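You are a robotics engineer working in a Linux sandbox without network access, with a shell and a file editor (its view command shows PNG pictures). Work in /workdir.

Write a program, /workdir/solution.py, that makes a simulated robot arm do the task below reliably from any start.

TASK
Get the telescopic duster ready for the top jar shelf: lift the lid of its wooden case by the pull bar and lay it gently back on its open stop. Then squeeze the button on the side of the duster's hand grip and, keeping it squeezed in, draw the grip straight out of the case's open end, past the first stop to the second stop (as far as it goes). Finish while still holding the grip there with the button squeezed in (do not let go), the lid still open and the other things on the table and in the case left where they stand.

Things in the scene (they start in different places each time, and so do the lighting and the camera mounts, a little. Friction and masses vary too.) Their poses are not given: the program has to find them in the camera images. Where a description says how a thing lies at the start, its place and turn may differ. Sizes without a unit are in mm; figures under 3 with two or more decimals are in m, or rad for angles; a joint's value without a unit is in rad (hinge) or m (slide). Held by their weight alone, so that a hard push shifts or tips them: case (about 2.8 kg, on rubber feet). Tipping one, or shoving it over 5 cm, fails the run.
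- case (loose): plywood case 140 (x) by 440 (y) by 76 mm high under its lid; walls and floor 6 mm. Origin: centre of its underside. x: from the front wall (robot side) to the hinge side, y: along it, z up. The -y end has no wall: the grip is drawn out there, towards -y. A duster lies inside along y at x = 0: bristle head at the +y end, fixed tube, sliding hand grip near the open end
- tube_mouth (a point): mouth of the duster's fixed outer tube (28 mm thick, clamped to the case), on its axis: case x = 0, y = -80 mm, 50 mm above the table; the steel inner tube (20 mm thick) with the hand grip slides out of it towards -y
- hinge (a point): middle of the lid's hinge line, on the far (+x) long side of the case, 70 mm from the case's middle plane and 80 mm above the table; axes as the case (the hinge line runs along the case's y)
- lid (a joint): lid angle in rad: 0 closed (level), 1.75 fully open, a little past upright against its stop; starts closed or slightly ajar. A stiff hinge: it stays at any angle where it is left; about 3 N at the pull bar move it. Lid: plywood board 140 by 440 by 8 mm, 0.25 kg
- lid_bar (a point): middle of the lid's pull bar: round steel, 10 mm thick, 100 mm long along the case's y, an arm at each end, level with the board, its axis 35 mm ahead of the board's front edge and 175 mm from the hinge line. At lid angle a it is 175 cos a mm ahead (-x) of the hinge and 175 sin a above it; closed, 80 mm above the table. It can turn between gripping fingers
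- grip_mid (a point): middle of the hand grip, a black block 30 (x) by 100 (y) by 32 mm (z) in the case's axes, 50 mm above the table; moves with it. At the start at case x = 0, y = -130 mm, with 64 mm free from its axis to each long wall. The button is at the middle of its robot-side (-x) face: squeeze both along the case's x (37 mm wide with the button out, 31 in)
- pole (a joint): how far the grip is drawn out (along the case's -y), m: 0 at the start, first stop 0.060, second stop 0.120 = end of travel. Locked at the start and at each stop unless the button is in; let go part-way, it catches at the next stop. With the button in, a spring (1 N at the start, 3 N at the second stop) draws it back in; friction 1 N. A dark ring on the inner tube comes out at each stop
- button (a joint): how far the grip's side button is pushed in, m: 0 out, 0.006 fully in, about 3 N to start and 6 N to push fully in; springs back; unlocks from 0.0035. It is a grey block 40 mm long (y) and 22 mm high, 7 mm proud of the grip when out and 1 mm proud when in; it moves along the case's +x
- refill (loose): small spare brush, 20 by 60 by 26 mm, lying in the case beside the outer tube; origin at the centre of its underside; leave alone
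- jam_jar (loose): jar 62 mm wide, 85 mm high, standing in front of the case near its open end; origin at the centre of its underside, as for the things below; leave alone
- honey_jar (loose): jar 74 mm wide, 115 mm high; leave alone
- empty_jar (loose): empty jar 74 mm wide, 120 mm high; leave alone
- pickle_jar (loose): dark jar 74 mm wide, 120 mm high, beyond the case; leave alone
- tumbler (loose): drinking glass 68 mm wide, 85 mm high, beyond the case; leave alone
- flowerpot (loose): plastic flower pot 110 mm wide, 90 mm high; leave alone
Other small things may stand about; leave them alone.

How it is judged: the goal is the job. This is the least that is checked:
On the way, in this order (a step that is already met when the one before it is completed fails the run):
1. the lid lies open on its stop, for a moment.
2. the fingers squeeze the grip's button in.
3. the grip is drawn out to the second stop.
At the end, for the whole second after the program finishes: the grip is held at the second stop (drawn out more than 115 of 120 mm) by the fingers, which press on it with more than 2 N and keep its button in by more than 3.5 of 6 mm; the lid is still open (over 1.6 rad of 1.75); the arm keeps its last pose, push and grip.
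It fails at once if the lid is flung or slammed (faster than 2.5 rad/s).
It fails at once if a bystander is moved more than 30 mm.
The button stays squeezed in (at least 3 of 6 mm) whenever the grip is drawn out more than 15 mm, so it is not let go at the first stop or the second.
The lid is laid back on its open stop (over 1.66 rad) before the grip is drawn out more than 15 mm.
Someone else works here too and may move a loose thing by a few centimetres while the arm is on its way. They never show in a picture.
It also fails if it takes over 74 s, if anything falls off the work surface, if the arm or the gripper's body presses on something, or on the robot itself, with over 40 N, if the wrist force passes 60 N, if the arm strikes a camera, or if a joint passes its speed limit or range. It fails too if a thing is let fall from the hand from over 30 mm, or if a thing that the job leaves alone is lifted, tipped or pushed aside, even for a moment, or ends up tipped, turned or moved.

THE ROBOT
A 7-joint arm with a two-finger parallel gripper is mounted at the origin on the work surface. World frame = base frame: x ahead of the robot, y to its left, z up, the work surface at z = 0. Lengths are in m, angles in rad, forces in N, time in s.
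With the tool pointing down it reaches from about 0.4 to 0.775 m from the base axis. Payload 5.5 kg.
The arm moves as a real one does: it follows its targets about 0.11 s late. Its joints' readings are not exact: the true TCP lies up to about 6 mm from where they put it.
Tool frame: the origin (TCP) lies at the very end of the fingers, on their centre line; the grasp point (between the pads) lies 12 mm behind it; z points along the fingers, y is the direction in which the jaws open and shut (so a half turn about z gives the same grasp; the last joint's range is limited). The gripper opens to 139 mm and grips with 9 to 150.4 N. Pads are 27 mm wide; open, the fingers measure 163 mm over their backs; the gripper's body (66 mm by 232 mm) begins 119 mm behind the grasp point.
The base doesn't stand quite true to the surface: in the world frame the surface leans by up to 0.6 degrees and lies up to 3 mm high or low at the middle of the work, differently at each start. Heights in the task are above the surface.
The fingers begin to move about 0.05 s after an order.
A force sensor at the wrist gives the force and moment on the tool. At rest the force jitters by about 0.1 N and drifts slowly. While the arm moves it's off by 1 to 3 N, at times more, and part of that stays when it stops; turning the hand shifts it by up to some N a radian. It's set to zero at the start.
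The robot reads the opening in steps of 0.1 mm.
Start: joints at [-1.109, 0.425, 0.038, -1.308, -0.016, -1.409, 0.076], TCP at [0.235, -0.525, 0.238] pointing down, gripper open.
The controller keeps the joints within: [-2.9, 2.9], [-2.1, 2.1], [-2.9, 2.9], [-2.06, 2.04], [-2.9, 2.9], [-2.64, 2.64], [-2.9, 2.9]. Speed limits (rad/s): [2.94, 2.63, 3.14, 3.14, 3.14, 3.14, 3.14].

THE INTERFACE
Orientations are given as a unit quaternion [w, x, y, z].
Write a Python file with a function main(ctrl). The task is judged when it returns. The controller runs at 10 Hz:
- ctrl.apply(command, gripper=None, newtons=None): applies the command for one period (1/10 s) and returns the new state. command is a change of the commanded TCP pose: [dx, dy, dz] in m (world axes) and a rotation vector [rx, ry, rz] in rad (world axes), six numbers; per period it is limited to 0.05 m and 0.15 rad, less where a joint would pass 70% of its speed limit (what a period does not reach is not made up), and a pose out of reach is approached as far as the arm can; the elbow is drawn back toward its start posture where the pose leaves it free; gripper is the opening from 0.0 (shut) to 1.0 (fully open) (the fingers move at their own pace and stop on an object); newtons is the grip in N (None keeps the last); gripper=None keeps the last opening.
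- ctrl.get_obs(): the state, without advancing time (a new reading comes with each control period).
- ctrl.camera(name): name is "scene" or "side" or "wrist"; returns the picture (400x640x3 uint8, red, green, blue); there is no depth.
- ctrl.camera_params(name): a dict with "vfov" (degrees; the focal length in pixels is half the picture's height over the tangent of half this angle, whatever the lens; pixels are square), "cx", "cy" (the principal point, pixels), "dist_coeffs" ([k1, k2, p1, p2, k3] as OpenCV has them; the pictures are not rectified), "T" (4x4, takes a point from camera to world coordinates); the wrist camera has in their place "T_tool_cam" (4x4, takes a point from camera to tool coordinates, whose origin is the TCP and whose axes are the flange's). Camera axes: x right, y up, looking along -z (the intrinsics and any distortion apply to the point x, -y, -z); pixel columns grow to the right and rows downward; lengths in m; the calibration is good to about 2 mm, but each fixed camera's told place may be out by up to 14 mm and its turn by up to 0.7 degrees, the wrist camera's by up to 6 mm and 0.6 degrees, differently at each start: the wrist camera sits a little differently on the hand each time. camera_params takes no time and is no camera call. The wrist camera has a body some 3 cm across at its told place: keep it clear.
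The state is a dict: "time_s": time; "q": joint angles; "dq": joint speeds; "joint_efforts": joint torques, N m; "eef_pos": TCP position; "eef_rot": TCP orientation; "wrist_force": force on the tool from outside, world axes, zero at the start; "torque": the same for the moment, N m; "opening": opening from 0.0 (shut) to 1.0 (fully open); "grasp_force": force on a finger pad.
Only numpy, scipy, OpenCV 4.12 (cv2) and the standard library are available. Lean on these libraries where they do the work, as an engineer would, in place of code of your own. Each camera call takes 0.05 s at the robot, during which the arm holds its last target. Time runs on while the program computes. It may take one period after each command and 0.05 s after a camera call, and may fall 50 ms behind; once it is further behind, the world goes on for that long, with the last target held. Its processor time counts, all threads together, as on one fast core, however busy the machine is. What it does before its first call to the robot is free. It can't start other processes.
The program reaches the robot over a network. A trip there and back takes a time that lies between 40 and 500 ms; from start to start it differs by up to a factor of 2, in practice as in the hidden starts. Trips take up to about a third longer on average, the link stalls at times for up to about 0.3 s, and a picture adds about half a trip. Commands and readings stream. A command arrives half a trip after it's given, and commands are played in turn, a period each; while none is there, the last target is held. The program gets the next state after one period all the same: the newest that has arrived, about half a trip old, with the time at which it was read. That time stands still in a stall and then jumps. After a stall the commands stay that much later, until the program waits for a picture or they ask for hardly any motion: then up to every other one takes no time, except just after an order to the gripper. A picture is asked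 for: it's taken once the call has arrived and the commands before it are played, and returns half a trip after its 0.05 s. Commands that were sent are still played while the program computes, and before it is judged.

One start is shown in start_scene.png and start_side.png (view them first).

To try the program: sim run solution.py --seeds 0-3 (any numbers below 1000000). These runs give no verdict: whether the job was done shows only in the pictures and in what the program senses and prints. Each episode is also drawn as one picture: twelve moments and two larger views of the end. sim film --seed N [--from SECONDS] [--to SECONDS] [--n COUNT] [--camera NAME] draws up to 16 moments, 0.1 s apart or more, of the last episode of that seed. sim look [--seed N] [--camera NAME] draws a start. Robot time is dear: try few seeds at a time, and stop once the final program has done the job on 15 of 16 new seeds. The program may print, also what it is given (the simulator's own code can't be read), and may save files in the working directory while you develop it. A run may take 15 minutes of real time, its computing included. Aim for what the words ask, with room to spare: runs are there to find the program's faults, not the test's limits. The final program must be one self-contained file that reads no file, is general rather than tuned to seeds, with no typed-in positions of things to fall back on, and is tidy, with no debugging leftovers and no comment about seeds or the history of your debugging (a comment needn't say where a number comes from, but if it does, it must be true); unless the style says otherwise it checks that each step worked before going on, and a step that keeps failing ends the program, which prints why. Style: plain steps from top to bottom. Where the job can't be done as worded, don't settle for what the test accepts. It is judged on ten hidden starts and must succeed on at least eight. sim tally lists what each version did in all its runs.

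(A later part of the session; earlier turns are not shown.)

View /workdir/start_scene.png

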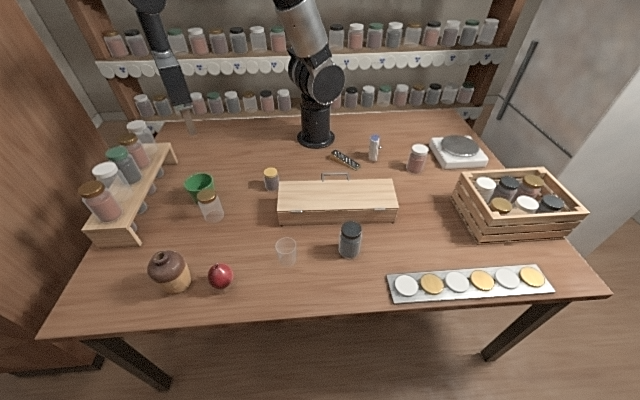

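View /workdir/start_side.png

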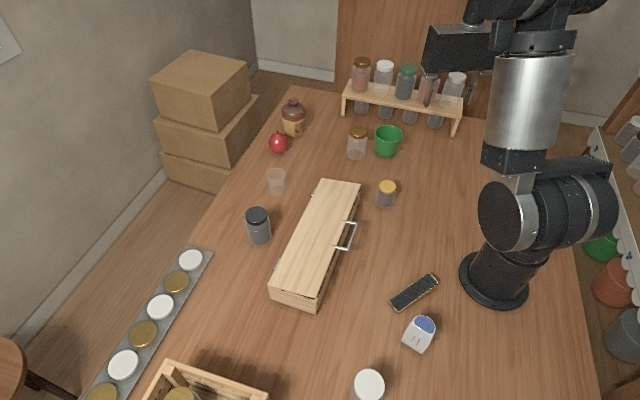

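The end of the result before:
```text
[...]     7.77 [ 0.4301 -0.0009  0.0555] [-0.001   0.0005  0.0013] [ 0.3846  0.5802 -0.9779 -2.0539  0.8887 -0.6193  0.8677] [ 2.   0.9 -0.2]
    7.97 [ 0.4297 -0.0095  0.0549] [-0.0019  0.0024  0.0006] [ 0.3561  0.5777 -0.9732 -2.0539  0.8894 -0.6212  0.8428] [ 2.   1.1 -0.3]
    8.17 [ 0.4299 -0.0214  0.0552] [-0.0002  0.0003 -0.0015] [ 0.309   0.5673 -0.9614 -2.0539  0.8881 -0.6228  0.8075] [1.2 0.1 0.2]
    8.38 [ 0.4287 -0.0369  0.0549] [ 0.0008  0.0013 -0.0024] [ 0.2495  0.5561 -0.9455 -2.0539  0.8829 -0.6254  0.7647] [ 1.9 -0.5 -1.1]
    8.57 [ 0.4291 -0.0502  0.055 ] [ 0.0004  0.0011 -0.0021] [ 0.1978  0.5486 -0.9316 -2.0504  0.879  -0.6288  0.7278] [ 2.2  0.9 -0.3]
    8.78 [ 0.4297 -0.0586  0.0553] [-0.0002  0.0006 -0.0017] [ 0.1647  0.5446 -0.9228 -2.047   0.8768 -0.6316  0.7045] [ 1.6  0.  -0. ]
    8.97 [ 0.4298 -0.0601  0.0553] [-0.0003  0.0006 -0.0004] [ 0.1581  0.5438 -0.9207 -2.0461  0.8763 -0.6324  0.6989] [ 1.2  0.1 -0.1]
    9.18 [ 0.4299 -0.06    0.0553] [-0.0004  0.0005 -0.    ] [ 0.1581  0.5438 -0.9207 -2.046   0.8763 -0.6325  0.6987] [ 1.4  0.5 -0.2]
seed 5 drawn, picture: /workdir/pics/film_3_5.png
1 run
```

```bash
cd /workdir; cat > part1.py <<'E'
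"""Open the duster's case by its pull bar, then draw the grip out to the second stop.

Poses are 4x4 matrices in the world frame unless named otherwise; units are m, rad, N and s.
The lid's frame has its origin at the hinge and the case's axes when the lid is closed.
"""
import cv2
import numpy as np
from scipy.ndimage import map_coordinates
from scipy.optimize import least_squares
from scipy.spatial.transform import Rotation

cv2.setNumThreads(1)

# The robot
PERIOD = 0.1
FULL_GAP = 0.139
FINGER_THICKNESS = 0.012
FINGER_HALF_WIDTH = 0.014

# The case and the duster
HINGE = np.array([0.070, 0.0, 0.080])           # in the case's frame
GRIP = np.array([0.0, -0.130, 0.050])           # in the case's frame
GRIP_HALF_SIZE = (0.015, 0.050, 0.016)
LID_WIDTH, LID_LENGTH, LID_THICKNESS = 0.140, 0.440, 0.008
BAR_RADIUS = 0.175                              # from the hinge line
LID_STOP = 1.75
TRAVEL = 0.120


class StepFailed(Exception):
    """A step did not work; the message says why."""


# ---------------------------------------------------------------- geometry

def pose(xyz=(0, 0, 0), turn=(0, 0, 0)):
    T = np.eye(4)
    T[:3, :3] = Rotation.from_rotvec(turn).as_matrix()
    T[:3, 3] = xyz
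    return T


def transform(T, points):
    return np.asarray(points, float) @ T[:3, :3].T + T[:3, 3]


def difference(goal, start):
    """Shift and rotation vector, in world axes, that take one pose to another."""
    turn = Rotation.from_matrix(goal[:3, :3] @ start[:3, :3].T).as_rotvec()
    return np.r_[goal[:3, 3] - start[:3, 3], turn]


def case_and_angle(lid):
    """The case's pose and the lid's angle, from the lid's pose."""
    yaw, _, angle = Rotation.from_matrix(lid[:3, :3]).as_euler("ZXY")
    return pose(lid[:3, 3], (0, 0, yaw)) @ pose(-HINGE), angle


# ---------------------------------------------------------------- vision
# An outline is an array of straight edges (start, end), each with its brighter side on the left.

def closed_outline(corners):
    return np.stack([corners, np.roll(corners, -1, axis=0)], axis=1)


def lid_outline():
    """The pale top face of the lid, in the lid's frame."""
    x, y, z = -LID_WIDTH, LID_LENGTH / 2, LID_THICKNESS / 2
    return closed_outline([(x, -y, z), (0, -y, z), (0, y, z), (x, y, z)])


def finger_outline(gap):
    """Pad, tip and back of both fingers as the wrist camera sees them, in the tool frame."""
    x, pad, back = FINGER_HALF_WIDTH, gap / 2, gap / 2 + FINGER_THICKNESS
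    right = np.array([[(0, pad, 0), (x - 0.002, pad, 0)],
                      [(x, pad + 0.004, 0), (x, back, 0)],
                      [(x, back, 0), (x, back, -0.04)]])
    return np.concatenate([right, right[:, ::-1] * (1, -1, 1)])


class View:
    """One picture with the camera's lens and pose."""

    def __init__(self, picture, params, camera_pose):
        self.log_rgb = np.log(picture.astype(np.float32) + 20)
        self.shade = cv2.GaussianBlur(picture[..., 1].astype(np.float32), (0, 0), 0.7)
        self.pose = camera_pose
        focal = picture.shape[0] / 2 / np.tan(np.radians(params["vfov"]) / 2)
        self.lens = np.array([[focal, 0, params["cx"]], [0, focal, params["cy"]], [0, 0, 1]])
        self.distortion = np.asarray(params["dist_coeffs"], float)

    def project(self, points):
        local = transform(np.linalg.inv(self.pose), points) * (1, -1, -1)
        pixels, _ = cv2.projectPoints(local.reshape(-1, 3), np.zeros(3), np.zeros(3),
                                      self.lens, self.distortion)
        return pixels.reshape(*local.shape[:-1], 2)

    def contrast(self, pixels, normals):
        """Rise in brightness across the pixels along the normals; zero outside the picture."""
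        ahead, behind = (map_coordinates(self.shade, [p[..., 1], p[..., 0]], order=1, cval=np.nan)
                         for p in (pixels + normals, pixels - normals))
        return np.nan_to_num(ahead - behind)


def search_lid(views, centre, reach, cell):
    """Rough pose of the lid: the best pale rectangle of its size within reach of centre."""
    height = HINGE[2] + LID_THICKNESS
    half = int((reach + LID_LENGTH / 2 + 0.03) / cell)
    size = (2 * half + 1,) * 2
    ticks = np.linspace(-1, 1, 65) * (half + 0.5) * cell
    x, y = np.meshgrid(*[(ticks[1:] + ticks[:-1]) / 2] * 2)
    plane = np.dstack([x + centre[0], y + centre[1], np.full_like(x, height)])
    plans = []
    for view in views:
        paleness = 3 * view.log_rgb[..., 1] - 1.5 * view.log_rgb[..., 0] - 0.5 * view.log_rgb[..., 2]
        pixels = cv2.resize(view.project(plane).astype(np.float32), size)
        plan = cv2.remap(paleness, pixels, None, cv2.INTER_LINEAR, borderMode=cv2.BORDER_REPLICATE)
        plans.append(cv2.GaussianBlur(plan, (0, 0), 1))

    wide, long = round(LID_WIDTH / 2 / cell), round(LID_LENGTH / 2 / cell)
    in_reach = np.hypot(*(np.indices(size) - half)) * cell < reach
    best_score, best = 0, None
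    for yaw in np.radians(np.arange(-40, 41, 2)):
        square_up = cv2.getRotationMatrix2D((half, half), np.degrees(yaw), 1)
        score = 0
        for plan in plans:
            slope_y, slope_x = np.gradient(cv2.warpAffine(plan, square_up, size))
            along = cv2.blur(np.clip(slope_x / 0.08, -1, 1), (1, 2 * long + 1))
            across = cv2.blur(np.clip(slope_y / 0.08, -1, 1), (2 * wide + 1, 1))
            sides = (np.roll(along, wide, 1), np.roll(-along, -wide, 1),
                     np.roll(across, long, 0), np.roll(-across, -long, 0))
            sides = [cv2.dilate(side, np.ones((3, 3))) for side in sides]
            clutter = cv2.blur(np.minimum(np.abs(slope_y) / 0.08, 1), (wide | 1, (3 * long // 2) | 1))
            score += ((np.mean(sides, axis=0) + np.min(sides, axis=0)) / 2 - clutter) / len(plans)
        _, top, _, spot = cv2.minMaxLoc(cv2.blur(score, (3, 3)) * in_reach)
        if top > best_score:
            x, y = (np.array(spot) - half) * cell
            best_score = top
            best = pose((*centre[:2], 0), (0, 0, yaw)) @ pose(HINGE + (x, y, 0))
    return best, best_score


def sample_outline(view, outline, place):
    """Points along each edge, their pixels, and the directions toward the brighter side."""
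    points = np.linspace(outline[:, 0], outline[:, 1], 32, axis=1)[:, 1:-1]
    pixels = view.project(transform(place, points))
    run = np.gradient(pixels, axis=1)
    run /= np.linalg.norm(run, axis=-1, keepdims=True)
    return points, pixels, run[..., ::-1] * (1, -1)


def slide_outline(view, outline, guess, reach, step):
    """Shift a pose along its own x and y to where the outline meets the most contrast."""
    _, pixels, normals = sample_outline(view, outline, guess)
    per_step = [sample_outline(view, outline, guess @ pose(axis * step))[1] - pixels
                for axis in np.eye(3)[:2]]
    count = round(reach / step)
    shifts = np.indices((2 * count + 1,) * 2).reshape(2, -1).T - count
    contrast = view.contrast(pixels + np.tensordot(shifts, per_step, 1), normals)
    score = np.sqrt(contrast.mean(axis=2).clip(0)).sum(axis=1)
    return guess @ pose((*shifts[score.argmax()] * step, 0))


def fit_outline(view, outline, guess, spread, ranges=(12, 6, 3)):
    """Refine a pose so that the outline lies on the picture's edges.

    spread says how far the guess may be out (shift and turn, in its own axes); ranges how many
    pixels to search in each round. Returns the pose and the share of each edge that was found.
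    """
    change = np.zeros(6)
    for search in ranges:
        points, pixels, normals = sample_outline(view, outline, guess @ pose(*change.reshape(2, 3)))
        offsets = np.arange(-search, search + 0.1, 0.2)
        contrast = view.contrast(pixels + offsets[:, None, None, None] * normals, normals)
        found = pixels + offsets[contrast.argmax(axis=0)][..., None] * normals
        clear = contrast.max(axis=0) > 8

        def misses(change):
            seen = view.project(transform(guess @ pose(*change.reshape(2, 3)), points))
            return ((seen - found) * normals).sum(axis=-1)

        def cost(change):
            miss = misses(change)[clear]
            return np.r_[np.sign(miss) * np.sqrt(np.log1p(miss ** 2)), change / spread]

        change = least_squares(cost, change, x_scale=spread, max_nfev=20).x
    support = (clear & (np.abs(misses(change)) < 1.2)).mean(axis=1)
    return guess @ pose(*change.reshape(2, 3)), support
E
cat > t1.py <<'E'
from part1 import *
import pickle,time
np.set_printoptions(precision=4,suppress=True,linewidth=150)
d=pickle.load(open('data/probe5.pkl','rb'));P=d['P'];S=d['shots']
def draw(im,v,ol,T,k=1):
    for a,b in v.project(transform(T,ol)): cv2.line(im,tuple(np.int32(((a+.5)*k-.5)*16)),tuple(np.int32(((b+.5)*k-.5)*16)),(255,0,0),1,cv2.LINE_AA,4)
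    return im
def tcp(o):return pose(o['eef_pos'],Rotation.from_quat(o['eef_rot'],scalar_first=True).as_rotvec())
t=time.time();L,s=search_lid([View(S[0][n],P[n],P[n]['T']) for n in('scene','side')],(.55,0),.35,.006);print(L[:3,3],s,time.time()-t)
v=View(S[4]['wrist'],P['wrist'],tcp(S[4]['obs'])@P['wrist']['T_tool_cam'])
t=time.time();L2,s=fit_outline(v,lid_outline(),L,[.02,.02,.005,.01,.1,.05]);print(L2[:3,3],case_and_angle(L2)[1],s,time.time()-t)
for i in range(4):
    v=View(S[i]['wrist'],P['wrist'],P['wrist']['T_tool_cam']);ol=finger_outline(S[i]['obs']['opening']*FULL_GAP)
    F=slide_outline(v,ol,np.eye(4),.012,.001);F2,s=fit_outline(v,ol,F,[.004]*3+[.005]*3,(4,2));print(F[:3,3],difference(F2,np.eye(4)),s)
I=[]
for i in [*range(1,7),*range(8,20)]:
    im=cv2.imread(f'pics/look_{i}.png');v=View(im[...,::-1],P['scene'],P['scene']['T']);L,s=search_lid([v],(.55,0),.35,.006);print(i,difference(case_and_angle(L)[0],np.eye(4)),s)
    I.append(draw(im,v,lid_outline(),L)[120:320,100:600])
cv2.imwrite('m.png',np.vstack([np.hstack(I[i:i+3]) for i in range(0,18,3)]))
E
python3 t1.py
```

View /workdir/m.png

```text
[0.5475 0.186  0.08  ] 0.8612785935401917 0.07080912590026855
[0.5653 0.1827 0.0764] 0.11107901225035269 [0.8667 0.7667 1.     0.4667] 0.036649465560913086
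[0.005 0.004 0.   ] [ 0.0049  0.0044  0.0005 -0.0034 -0.001   0.0021] [1.     1.     1.     1.     0.3667 0.8   ]
[0.005 0.004 0.   ] [ 0.0049  0.0035 -0.0029  0.0033 -0.0005  0.0029] [1.     0.     0.8333 0.4333 0.3333 1.    ]
[0.005 0.004 0.   ] [ 0.0054  0.0042 -0.0018 -0.001  -0.0007 -0.0006] [1. 1. 1. 1. 1. 1.]
[-0.006  0.004  0.   ] [-0.0064  0.0045  0.003  -0.0037  0.0024 -0.0008] [0.4333 0.4    0.3667 0.8    0.3667 0.0667]
1 [0.5448 0.0295 0.     0.     0.     0.1745] 0.8858687281608582
2 [0.5986 0.0856 0.     0.     0.     0.1396] 0.9091553092002869
3 [0.5617 0.0025 0.     0.     0.     0.2094] 0.7495537996292114
4 [ 0.5744  0.0043  0.      0.      0.     -0.0698] 0.663149893283844
5 [0.4716 0.1834 0.     0.     0.     0.0349] 0.9102301001548767
6 [ 0.6452 -0.0443  0.      0.      0.      0.1047] 0.8832705616950989
8 [0.5316 0.2598 0.     0.     0.     0.2094] 0.6877453327178955
9 [0.5704 0.2073 0.     0.     0.     0.1047] 0.8980888724327087
10 [ 0.6332 -0.0424  0.      0.      0.      0.3142] 0.9736400842666626
11 [0.5599 0.1555 0.     0.     0.     0.2094] 0.5811940431594849
12 [0.5292 0.191  0.     0.     0.     0.1396] 0.8231121897697449
13 [ 0.5974  0.1639  0.      0.      0.     -0.1047] 0.8699595928192139
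14 [0.4556 0.2594 0.     0.     0.     0.3491] 0.9436108469963074
15 [0.5827 0.0192 0.     0.     0.     0.2094] 0.6194173693656921
16 [ 0.5289  0.1026  0.      0.      0.     -0.2094] 0.9738432765007019
17 [ 0.583  -0.0267  0.      0.      0.      0.1047] 0.9280977845191956
18 [0.6006 0.0355 0.     0.     0.     0.1047] 0.9480764865875244
19 [ 0.6021  0.1598  0.      0.      0.     -0.2793] 0.9231960773468018
```

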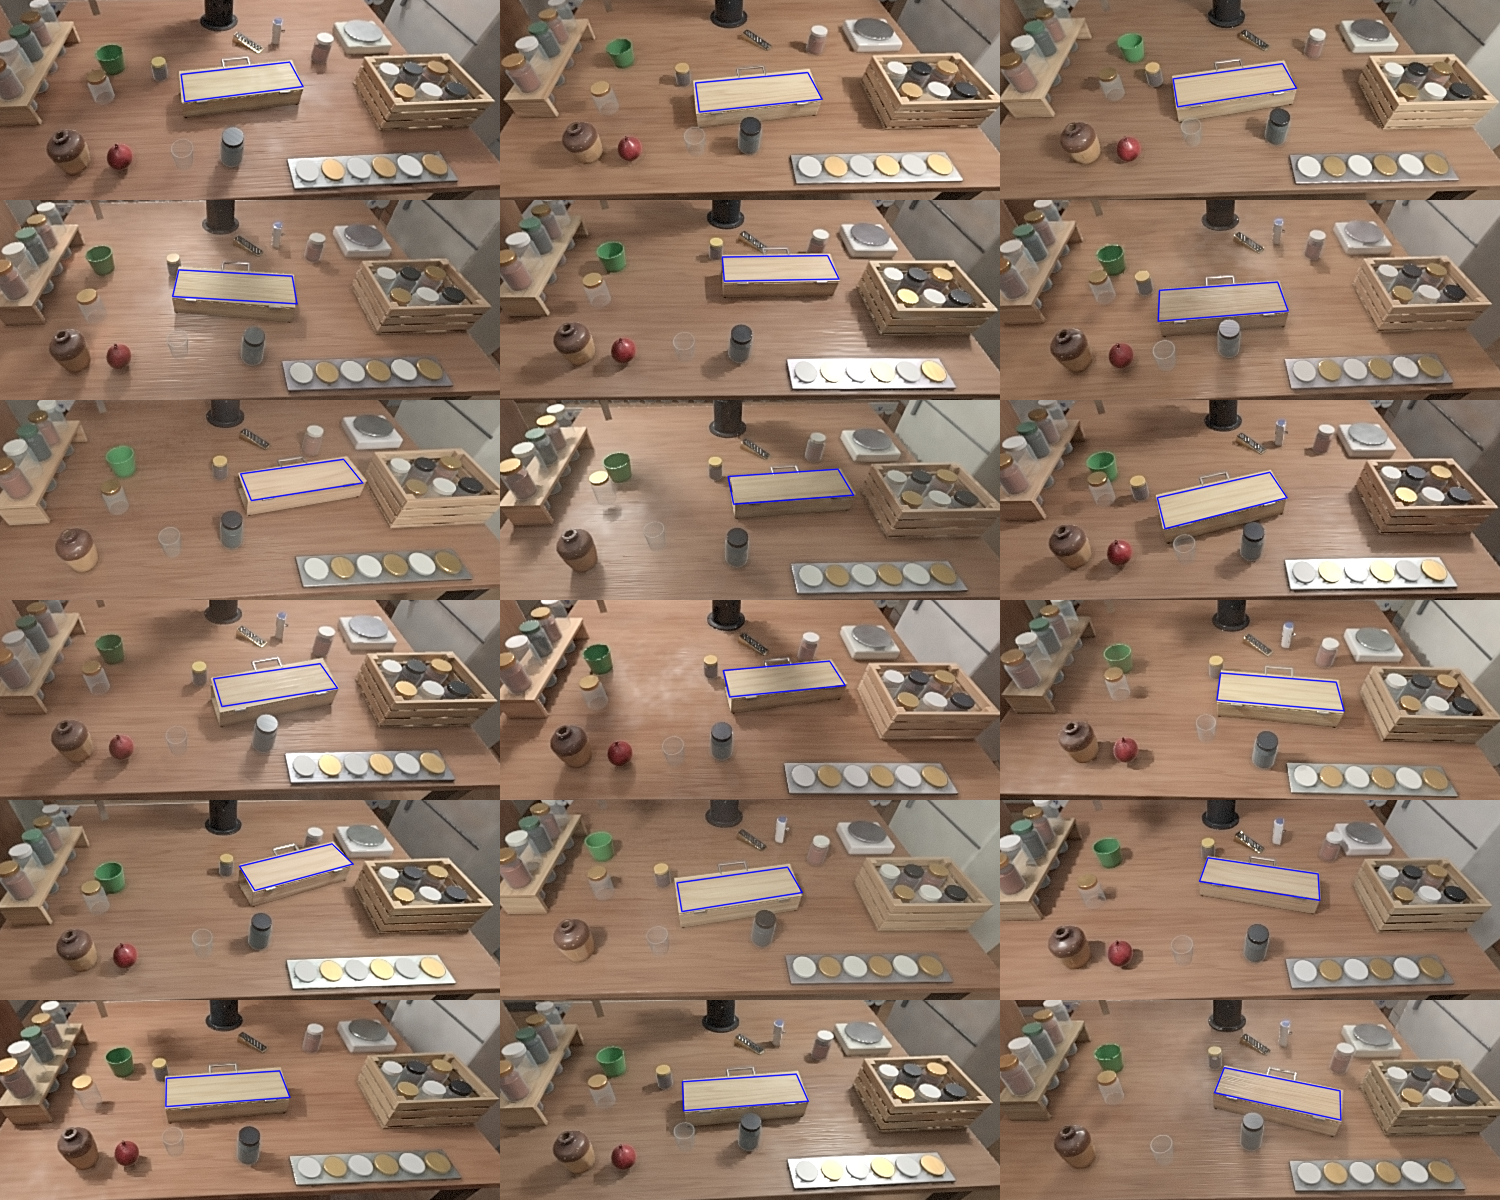

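```bash
cd /workdir; cat > part2.py <<'E'


# ---------------------------------------------------------------- the robot

JAWS_ALONG = pose(turn=(np.pi, 0, 0))                       # hand down, jaws along the case
JAWS_ACROSS = pose(turn=(0, 0, -np.pi / 2)) @ JAWS_ALONG    # camera toward the case's open end


class Robot:
    """The controller, with a record of the commanded tool pose."""

    def __init__(self, ctrl):
        self.ctrl = ctrl
        self.state = ctrl.get_obs()
        self.target = self.tool()
        self.camera_mount = np.array(ctrl.camera_params("wrist")["T_tool_cam"])

    def tool(self):
        turn = Rotation.from_quat(self.state["eef_rot"], scalar_first=True).as_rotvec()
        return pose(self.state["eef_pos"], turn)

    def gap(self):
        return self.state["opening"] * FULL_GAP

    def force(self):
        return np.array(self.state["wrist_force"])

    def step(self, goal):
        self.state = self.ctrl.apply(difference(goal, self.target))
        self.target = goal

    def set_gap(self, gap, newtons=None):
        self.state = self.ctrl.apply(np.zeros(6), gripper=gap / FULL_GAP, newtons=newtons)

    def hold(self, periods):
        """Keep still; returns the mean wrist force meanwhile."""
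        forces = []
        for _ in range(periods):
            self.step(self.target)
            forces.append(self.force())
        return np.mean(forces, axis=0)

    def wait_for(self, condition, seconds=2.0):
        for _ in range(round(seconds / PERIOD)):
            self.step(self.target)
            if condition():
                return True
        return False

    def glide(self, goal, speed):
        """Send a smooth straight move at the given mean speed."""
        start, way = self.target, difference(goal, self.target)
        seconds = max(np.linalg.norm(way[:3]) / speed, np.linalg.norm(way[3:]) / 0.8, 0.5)
        for share in eased(seconds):
            between = pose(turn=way[3:] * share) @ start
            between[:3, 3] = start[:3, 3] + way[:3] * share
            self.step(between)

    def move(self, goal, speed):
        """Glide to a pose and come to rest there, making up what the controller cut short."""
        def arrived():
            miss = difference(goal, self.tool())
            return (np.linalg.norm(miss[:3]) < 0.0012 and np.linalg.norm(miss[3:]) < 0.006
                    and np.abs(self.state["dq"]).max() < 0.02)

        for _ in range(3):
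            self.glide(goal, speed)
            if self.wait_for(arrived):
                return
            self.hold(5)
            self.target = self.tool()
        raise StepFailed(f"the arm cannot reach {goal[:3, 3].round(3)}")

    def look(self, name):
        picture, params = self.ctrl.camera(name), self.ctrl.camera_params(name)
        self.state = self.ctrl.get_obs()
        return View(picture, params, self.tool() @ self.camera_mount if name == "wrist" else params["T"])


def eased(seconds):
    """Shares of a move, one per period, starting and ending gently."""
    t = np.linspace(0, 1, round(seconds / PERIOD) + 1)[1:]
    return t * t * (3 - 2 * t)


def beyond(force, slack):
    """The part of a force that stands out from the sensor's error."""
    return force - np.clip(force, -slack, slack)
E
cat > part3.py <<'E'

def main(ctrl):
    robot=Robot(ctrl)
    lid,score=search_lid([robot.look('scene'),robot.look('side')],(.55,0),.4,.006);print('coarse',lid[:3,3],score)
    case,_=case_and_angle(lid)
    robot.glide(pose((0.05,0.05,0.04))@robot.target,.15)
    robot.move(case@pose((-.085,0,.22))@JAWS_ALONG,.28)
    v=robot.look('wrist');tool=robot.tool()
    lid,score=search_lid([v],case[:3,3],.1,.005);print(lid[:3,3],score)
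    sp=[.02,.02,.01,.02,.1,.05]
    lid,s=fit_outline(v,lid_outline(),lid,sp);print(difference(lid,np.eye(4)),s)
    case,a0=case_and_angle(lid)
    robot.move(case@pose((0.02,0,.19))@JAWS_ALONG,.15)
    f=robot.look('wrist');ol=finger_outline(robot.gap())
    F=slide_outline(f,ol,robot.tool(),.011,.001);F,s=fit_outline(f,ol,F,[.004]*3+[.003]*3,(4,2))
    E=np.linalg.inv(F)@robot.tool();print('mount',difference(E,np.eye(4)),s)
    robot.camera_mount=E@robot.camera_mount
    v.pose=tool@robot.camera_mount
    lid,s=fit_outline(v,lid_outline(),lid,sp);case,a0=case_and_angle(lid);print('case',difference(case,np.eye(4)),a0,s)
    def hand(a,back=0):
        lean=np.interp(a,(a0,LID_STOP),(.15,-.25))
        ar=min(a,1.2);roll=.005*(ar-a0+.15-np.interp(ar,(a0,LID_STOP),(.15,-.25)))
        return case@pose(HINGE+BAR_RADIUS*np.array([-np.cos(a),0,np.sin(a)]),(0,lean,0))@JAWS_ACROSS@pose((0,0,.021-roll-back))
    robot.set_gap(.027)
    robot.move(hand(a0,.05),.15)
    w=robot.look('wrist');robot.look('side')
    l2,s=fit_outline(w,lid_outline(),lid,[.02,.0001,.002,.0001,.0001,.02],(6,3));print('hover',difference(np.linalg.inv(lid)@l2,np.eye(4)),s)
    robot.move(hand(a0),.04)
    bias=robot.hold(3);robot.look('wrist')
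    def log(tag,*a):print(tag,round(robot.state['time_s'],2),((robot.force()-bias)@case[:3,:3]).round(1),(1000*transform(np.linalg.inv(case),robot.state['eef_pos'])).round(1),round(robot.gap()*1000,1),round(robot.state['grasp_force'],1),*a)
    robot.set_gap(0,12)
    for i in range(8):robot.hold(1);log('close')
    off=np.zeros(3)
    for i,a in enumerate(np.r_[a0+(1.70-a0)*eased(9),np.arange(1.70,1.775,.002)]):
        rad=case[:3,:3]@(-np.cos(a),0,np.sin(a));tan=case[:3,:3]@(np.sin(a),0,np.cos(a));F=robot.force()-bias
        off+=rad*np.clip(beyond(F@rad,1.5)*2e-5,-3e-4,3e-4)
        robot.step(pose(off)@hand(a))
        if i%2==0 or a>1.72:log('arc',round(a,3),round(F@rad,1),round(F@tan,1),(off*1000).round(1))
        if np.linalg.norm(F)>25 or (a>1.7 and F@tan>6.5):break
    robot.set_gap(.035);robot.hold(5);log('open')
    robot.glide(robot.target@pose((0,0,-.045)),.08)
    G=case@pose(GRIP+(0,.06,.004),(0,-.28,0))@JAWS_ACROSS
    robot.glide(G@pose((0,0,-.23)),.15);robot.set_gap(.1)
    robot.move(G@pose((0,0,-.07)),.12)
    for n in('wrist','side','scene'):robot.look(n)
E
cat > hook.py <<'E'

import pickle as _pk
np.set_printoptions(precision=4,suppress=True,linewidth=200)
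_main=main
class _C:
    def __init__(s,c):s.c=c;s.log=[];s.pics=[]
    def __getattr__(s,n):return getattr(s.c,n)
    def apply(s,cmd,**k):
        o=s.c.apply(cmd,**k);s.log.append((np.array(cmd),k,o));return o
    def camera(s,n):
        p=s.c.camera(n);s.pics.append((n,p,s.c.get_obs()));return p
def main(ctrl):
    c=_C(ctrl)
    try:_main(c)
    finally:
        P={n:ctrl.camera_params(n) for n in("scene","side","wrist")};name='data/r_%05d.pkl'%(int(P['scene']['T'][0,3]*1e7)%100000)
        _pk.dump(dict(P=P,log=c.log,pics=c.pics),open(name,'wb'));print(name)
E
cat > show.py <<'E'
import sys,pickle,cv2,numpy as np
I=[p for f in sys.argv[1:] for n,p,o in pickle.load(open(f,'rb'))['pics'][2:]]
while len(I)%3:I.append(I[0]*0)
cv2.imwrite('m.png',np.vstack([np.hstack(I[i:i+3]) for i in range(0,len(I),3)])[...,::-1])
E
cat part1.py part2.py part3.py hook.py > dev.py; sim run dev.py --seeds 5; python3 show.py data/r_*.pkl
```

View /workdir/m.png

```text
seed 5: ran (39.01 s, 0.13 s of it while the program computed)
  peaks (forces smoothed over 0.04 s; joint_speed as a share of its limit): {'wrist_N': 15.0, 'joint_speed': 0.36}
  printed:
    coarse [0.5475 0.186  0.08  ] 0.8609312176704407
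    [0.5625 0.1836 0.08  ] 0.859061062335968
    [0.5631 0.1833 0.0807 0.007  0.1151 0.0083] [1.  0.8 1.  0.9]
    mount [-0.005  -0.0045 -0.0008  0.0015 -0.0012 -0.0045] [1. 1. 1. 1. 1. 1.]
    case [0.4878 0.1876 0.0013 0.     0.     0.0124] 0.117056550071621 [1.  0.8 1.  0.9]
    hover [-0.0003  0.     -0.0013  0.      0.     -0.0016] [0.     0.4333 0.     0.3   ]
    close 19.38 [-0.2  0.1  0.1] [-107.2   -0.    79.3] 10.9 0.0
    close 19.48 [-2.  -0.5 -1.9] [-107.6   -0.    79.3] 8.8 12.0
    close 19.58 [-3.  -0.3 -2.2] [-107.6   -0.1   79.4] 8.8 12.0
    close 19.68 [-3.6 -0.2 -1.8] [-107.6   -0.    79.5] 8.8 12.0
    close 19.78 [-4.3 -0.5 -2. ] [-107.5   -0.1   79.6] 8.8 12.0
    close 19.88 [-5.1 -0.1 -1.8] [-107.5   -0.1   79.6] 8.8 12.0
    close 19.98 [-4.8 -0.4 -1.8] [-107.5   -0.    79.6] 8.8 12.0
    close 20.08 [-4.4 -0.6 -1.8] [-107.5   -0.1   79.6] 8.8 12.0
    arc 20.18 [-4.6 -0.4 -1.6] [-107.5   -0.1   79.6] 8.8 12.0 0.118 4.2 -2.3 [-0.1 -0.   0. ]
    arc 20.38 [-4.8 -0.3 -2. ] [-107.5   -0.1   79.8] 8.8 12.0 0.122 4.7 -2.4 [-0.2 -0.   0. ]
    arc 20.58 [-6.4  0.1 -2. ] [-107.3   -0.1   80.7] 8.8 11.9 0.131 4.9 -2.5 [-0.3 -0.   0. ]
    arc 20.78 [-8.5  1.1 -2.2] [-107.    -0.1   82.2] 8.8 11.9 0.144 8.1 -3.1 [-0.5 -0.   0.1]
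    arc 20.98 [-7.1  0.  -1.8] [-106.6   -0.1   84.7] 8.9 11.9 0.161 7.6 -3.2 [-0.8 -0.   0.1]
    arc 21.18 [-5.3 -2.  -1.8] [-106.    -0.1   87.8] 8.9 12.0 0.182 5.7 -3.3 [-1.  -0.   0.1]
    arc 21.38 [-1.2  0.1 -2.5] [-105.3   -0.1   91.5] 8.9 12.1 0.207 3.6 -2.9 [-1.1 -0.   0.2]
    arc 21.58 [ 0.1 -0.3 -3.4] [-104.2   -0.1   96.3] 8.9 12.2 0.234 -0.4 -3.4 [-1.1 -0.   0.2]
    arc 21.78 [ 2.8 -1.1 -3.8] [-102.8   -0.2  101.5] 8.8 12.1 0.265 -2.2 -2.9 [-1.  -0.   0.2]
    arc 21.98 [ 5.3 -2.5 -5.4] [-101.1   -0.2  107. ] 8.8 12.0 0.299 -5.3 -3.5 [-0.9 -0.   0.1]
    arc 22.18 [ 5.7 -2.2 -5.2] [-99.1  -0.2 112.9] 8.8 12.0 0.335 -6.9 -3.0 [-0.7 -0.   0.1]
    arc 22.38 [ 5.6 -2.  -5.5] [-96.6  -0.3 119.1] 8.8 12.0 0.374 -6.8 -2.8 [-0.5 -0.  -0. ]
    arc 22.58 [ 5.8 -3.  -6.3] [-93.6  -0.3 125.7] 8.8 12.0 0.416 -7.2 -3.3 [-0.3 -0.  -0.1]
    arc 22.78 [ 6.6 -2.6 -6.7] [-90.2  -0.3 132.6] 8.8 12.0 0.459 -8.5 -3.2 [-0.1 -0.  -0.2]
    arc 22.98 [ 6.3 -2.  -8.2] [-86.5  -0.3 139.6] 8.8 12.0 0.504 -9.9 -3.8 [ 0.2  0.  -0.4]
    arc 23.18 [ 6.2 -2.  -8.3] [-82.4  -0.2 146.7] 8.8 12.0 0.551 -10.0 -3.5 [ 0.5  0.  -0.5]
    arc 23.38 [ 6.6 -2.4 -8.3] [-77.7  -0.2 153.9] 8.8 12.0 0.599 -9.5 -3.9 [ 0.8  0.  -0.7]
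    arc 23.58 [ 5.4 -2.4 -9.6] [-72.7  -0.2 161. ] 8.8 12.0 0.649 -10.5 -3.2 [ 1.   0.  -0.9]
    arc 23.78 [  5.8  -2.  -10.2] [-67.2  -0.2 168.1] 8.8 12.0 0.7 -10.8 -4.4 [ 1.3  0.  -1.2]
    arc 23.98 [  4.8  -2.5 -10. ] [-61.6  -0.2 174.7] 8.8 12.0 0.751 -10.8 -3.6 [ 1.6  0.  -1.4]
    arc 24.18 [ 4.9 -3.6 -9. ] [-55.2  -0.1 181.7] 8.8 12.0 0.803 -9.9 -3.8 [ 1.9  0.  -1.7]
    arc 24.38 [  4.   -3.8 -10. ] [-48.7   0.  188.2] 8.8 12.0 0.856 -10.4 -3.4 [ 2.1  0.  -1.9]
    arc 24.57 [  3.3  -3.  -10.5] [-41.8  -0.1 194.1] 8.9 12.4 0.909 -10.2 -3.9 [ 2.3  0.  -2.2]
    arc 24.77 [  3.9  -0.9 -11.3] [-34.3  -0.1 200. ] 8.9 12.6 0.961 -10.9 -3.2 [ 2.5  0.  -2.5]
    arc 24.98 [  3.   -2.  -11.8] [-25.9  -0.1 205.9] 8.9 12.7 1.014 -11.7 -3.0 [ 2.7  0.  -2.8]
    arc 25.18 [  4.1  -1.9 -13.9] [-17.6  -0.  211.4] 9.0 12.9 1.066 -14.3 -3.2 [ 3.   0.  -3.2]
    arc 25.38 [  2.5  -1.3 -14.3] [ -9.5   0.  216.3] 9.2 12.7 1.117 -13.8 -3.7 [ 3.2  0.  -3.7]
    arc 25.57 [-1.  -0.1 -7.8] [ -2.2  -0.1 219.4] 9.2 12.4 1.168 -11.1 -3.3 [ 3.4  0.  -4.1]
    arc 25.78 [-1.1 -1.2 -8.6] [  7.   -0.1 223.1] 9.2 12.6 1.218 -8.7 -3.0 [ 3.5  0.  -4.3]
    arc 25.98 [-1.9 -1.2 -6.8] [ 15.5  -0.1 226.1] 9.2 12.6 1.266 -6.3 -4.1 [ 3.5  0.  -4.5]
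    arc 26.18 [-2.2 -0.9 -7.8] [ 23.8  -0.1 228.5] 9.2 12.7 1.313 -7.2 -4.8 [ 3.6  0.  -4.7]
    arc 26.38 [-2.5 -1.  -7.2] [ 32.   -0.1 230.6] 9.2 12.6 1.358 -6.8 -4.7 [ 3.6  0.  -4.9]
    arc 26.58 [-3.2 -0.7 -6.6] [ 39.9  -0.  232.2] 9.2 12.6 1.401 -7.3 -4.3 [ 3.7  0.  -5.2]
    arc 26.78 [-4.3 -0.9 -7.6] [ 47.5  -0.  233.4] 9.2 12.7 1.443 -5.6 -4.7 [ 3.7  0.  -5.3]
    arc 26.98 [-3.9 -1.3 -6.6] [ 54.4  -0.  234.2] 9.2 12.6 1.482 -5.4 -4.8 [ 3.7  0.  -5.5]
    arc 27.18 [-4.3 -1.  -5.3] [ 61.6   0.  234.8] 9.2 12.5 1.518 -6.6 -3.9 [ 3.7  0.  -5.7]
    arc 27.38 [-4.5 -0.7 -7.2] [ 67.8   0.  235. ] 9.2 12.6 1.552 -6.4 -4.8 [ 3.7  0.  -5.9]
    arc 27.58 [-4.6 -1.1 -6.6] [ 74.   0. 235.] 9.2 12.7 1.583 -5.3 -3.9 [ 3.7  0.  -6.1]
    arc 27.78 [-5.2 -0.8 -7. ] [ 79.4   0.  234.9] 9.0 12.6 1.61 -6.5 -4.1 [ 3.7  0.  -6.3]
    arc 27.98 [-4.6 -0.3 -6.1] [ 84.3   0.1 234.6] 9.0 12.6 1.635 -6.7 -4.5 [ 3.7  0.  -6.5]
    arc 28.18 [-5.4 -0.2 -5.8] [ 88.5   0.  234.2] 9.0 12.5 1.656 -6.5 -5.0 [ 3.7  0.  -6.7]
    arc 28.38 [-5.1 -0.5 -5.8] [ 92.2   0.1 233.7] 9.0 12.6 1.673 -6.7 -4.1 [ 3.7  0.  -6.9]
    arc 28.58 [-5.4  0.1 -4.8] [ 95.1   0.1 233.3] 9.0 12.5 1.686 -6.0 -4.9 [ 3.6  0.  -7.1]
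    arc 28.77 [-6.  -0.1 -4.2] [ 97.3   0.1 233. ] 9.0 12.5 1.695 -5.2 -5.4 [ 3.6  0.  -7.2]
    arc 28.98 [-5.2 -0.  -3.5] [ 98.9   0.  232.7] 8.9 12.5 1.699 -4.5 -4.6 [ 3.6  0.  -7.4]
    arc 29.18 [-5.3 -0.1 -2.8] [ 99.7   0.1 232.6] 8.9 12.5 1.7 -3.4 -4.5 [ 3.6  0.  -7.5]
    arc 29.38 [-5.5 -0.7 -3.9] [ 99.9   0.1 232.5] 8.9 12.5 1.704 -3.2 -4.3 [ 3.6  0.  -7.5]
    arc 29.57 [-4.8 -0.3 -2.2] [100.6   0.1 232.4] 8.9 12.4 1.708 -3.4 -4.9 [ 3.6  0.  -7.6]
    arc 29.77 [-5.5 -0.5 -0.9] [101.4   0.1 232.2] 8.9 12.4 1.712 -1.9 -5.0 [ 3.6  0.  -7.7]
    arc 29.98 [-4.6 -0.5  0.9] [102.    0.1 232.1] 8.9 12.3 1.716 -0.6 -5.1 [ 3.6  0.  -7.7]
    arc 30.18 [-4.  -0.1  2.5] [102.7   0.1 231.9] 8.9 12.3 1.72 1.3 -4.3 [ 3.6  0.  -7.7]
    arc 30.28 [-3.7  0.4  3.6] [103.    0.1 231.8] 8.9 12.2 1.722 1.9 -4.4 [ 3.6  0.  -7.7]
    arc 30.38 [-3.6  0.9  4.4] [103.4   0.  231.8] 8.9 12.2 1.724 3.0 -4.2 [ 3.6  0.  -7.6]
    arc 30.48 [-2.9  0.8  5.5] [103.7   0.  231.7] 8.9 12.2 1.726 3.8 -4.2 [ 3.6  0.  -7.6]
    arc 30.58 [-4.1  1.5  7.8] [103.9   0.  231.6] 8.9 12.1 1.728 4.9 -3.7 [ 3.6  0.  -7.5]
    arc 30.68 [-6.1  1.   8.8] [104.    0.  231.5] 8.9 12.0 1.73 7.1 -5.3 [ 3.6  0.  -7.4]
    arc 30.78 [-7.4  1.2  9.3] [104.1   0.  231.5] 8.9 12.0 1.732 7.7 -7.4 [ 3.6  0.  -7.3]
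    arc 30.88 [-7.7  1.1  9.1] [104.2   0.  231.5] 8.9 12.0 1.734 8.0 -8.8 [ 3.7  0.  -7.2]
    arc 30.98 [-7.9  0.9  8.1] [104.5   0.  231.5] 8.9 12.1 1.736 7.7 -9.1 [ 3.7  0.  -7. ]
    arc 31.07 [-7.8  1.   7.5] [104.8   0.  231.4] 8.9 12.1 1.738 6.6 -9.1 [ 3.7  0.  -6.9]
    arc 31.18 [-8.   1.   7.2] [105.1   0.  231.4] 8.9 12.1 1.74 6.1 -8.9 [ 3.7  0.  -6.8]
    arc 31.27 [-8.5  0.8  6.9] [105.4   0.  231.4] 8.9 12.1 1.742 5.7 -9.1 [ 3.7  0.  -6.8]
    arc 31.38 [-8.5  0.8  6.4] [105.7   0.  231.3] 8.9 12.1 1.744 5.3 -9.6 [ 3.7  0.  -6.7]
    arc 31.48 [-8.2  1.   5.6] [106.    0.  231.3] 8.9 12.1 1.746 4.8 -9.4 [ 3.7  0.  -6.6]
    arc 31.57 [-8.7  0.7  5.4] [106.3   0.  231.3] 8.9 12.2 1.748 4.1 -9.1 [ 3.8  0.  -6.6]
    arc 31.68 [-8.7  0.8  5.2] [106.6   0.  231.2] 8.9 12.2 1.75 3.7 -9.5 [ 3.8  0.  -6.5]
    arc 31.78 [-9.1  0.6  4.9] [106.9   0.  231.2] 8.9 12.2 1.752 3.6 -9.5 [ 3.8  0.  -6.5]
    arc 31.88 [-8.9  0.7  4.6] [107.2   0.  231.1] 8.9 12.2 1.754 3.2 -9.9 [ 3.8  0.  -6.4]
    arc 31.98 [-8.8  0.5  4.4] [107.6   0.  231.1] 8.9 12.1 1.756 2.9 -9.6 [ 3.8  0.  -6.4]
    arc 32.08 [-8.9  0.4  4.7] [107.9   0.  231. ] 8.9 12.1 1.758 2.7 -9.4 [ 3.8  0.  -6.4]
    arc 32.18 [-9.2  0.4  4.2] [108.4   0.  230.9] 8.9 12.1 1.76 2.9 -9.6 [ 3.8  0.  -6.4]
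    arc 32.27 [-8.8  0.5  4. ] [108.7   0.1 230.9] 8.9 12.1 1.762 2.4 -9.8 [ 3.8  0.  -6.4]
    arc 32.38 [-8.9  0.   3.6] [109.1   0.1 230.8] 8.9 12.1 1.764 2.2 -9.4 [ 3.8  0.  -6.3]
    arc 32.48 [-9.   0.   3.8] [109.5   0.1 230.8] 8.9 12.1 1.766 1.8 -9.4 [ 3.8  0.  -6.3]
    arc 32.58 [-9.2  0.1  3.5] [109.9   0.1 230.7] 8.9 12.1 1.768 1.9 -9.5 [ 3.8  0.  -6.3]
    arc 32.67 [-9.2  0.   3.8] [110.3   0.1 230.7] 8.9 12.1 1.77 1.6 -9.7 [ 3.8  0.  -6.3]
    arc 32.78 [-8.9 -0.2  3.2] [110.7   0.1 230.6] 8.9 12.1 1.772 1.8 -9.7 [ 3.8  0.  -6.3]
    arc 32.88 [-9.  0.  3.] [111.    0.1 230.5] 8.9 12.1 1.774 1.4 -9.4 [ 3.8  0.  -6.3]
    open 33.48 [-2.1 -0.  -0.3] [112.7  -0.  231. ] 35.0 0.0
    data/r_12389.pkl
seed 5 drawn, picture: /workdir/pics/film_4_5.png
1 run
```

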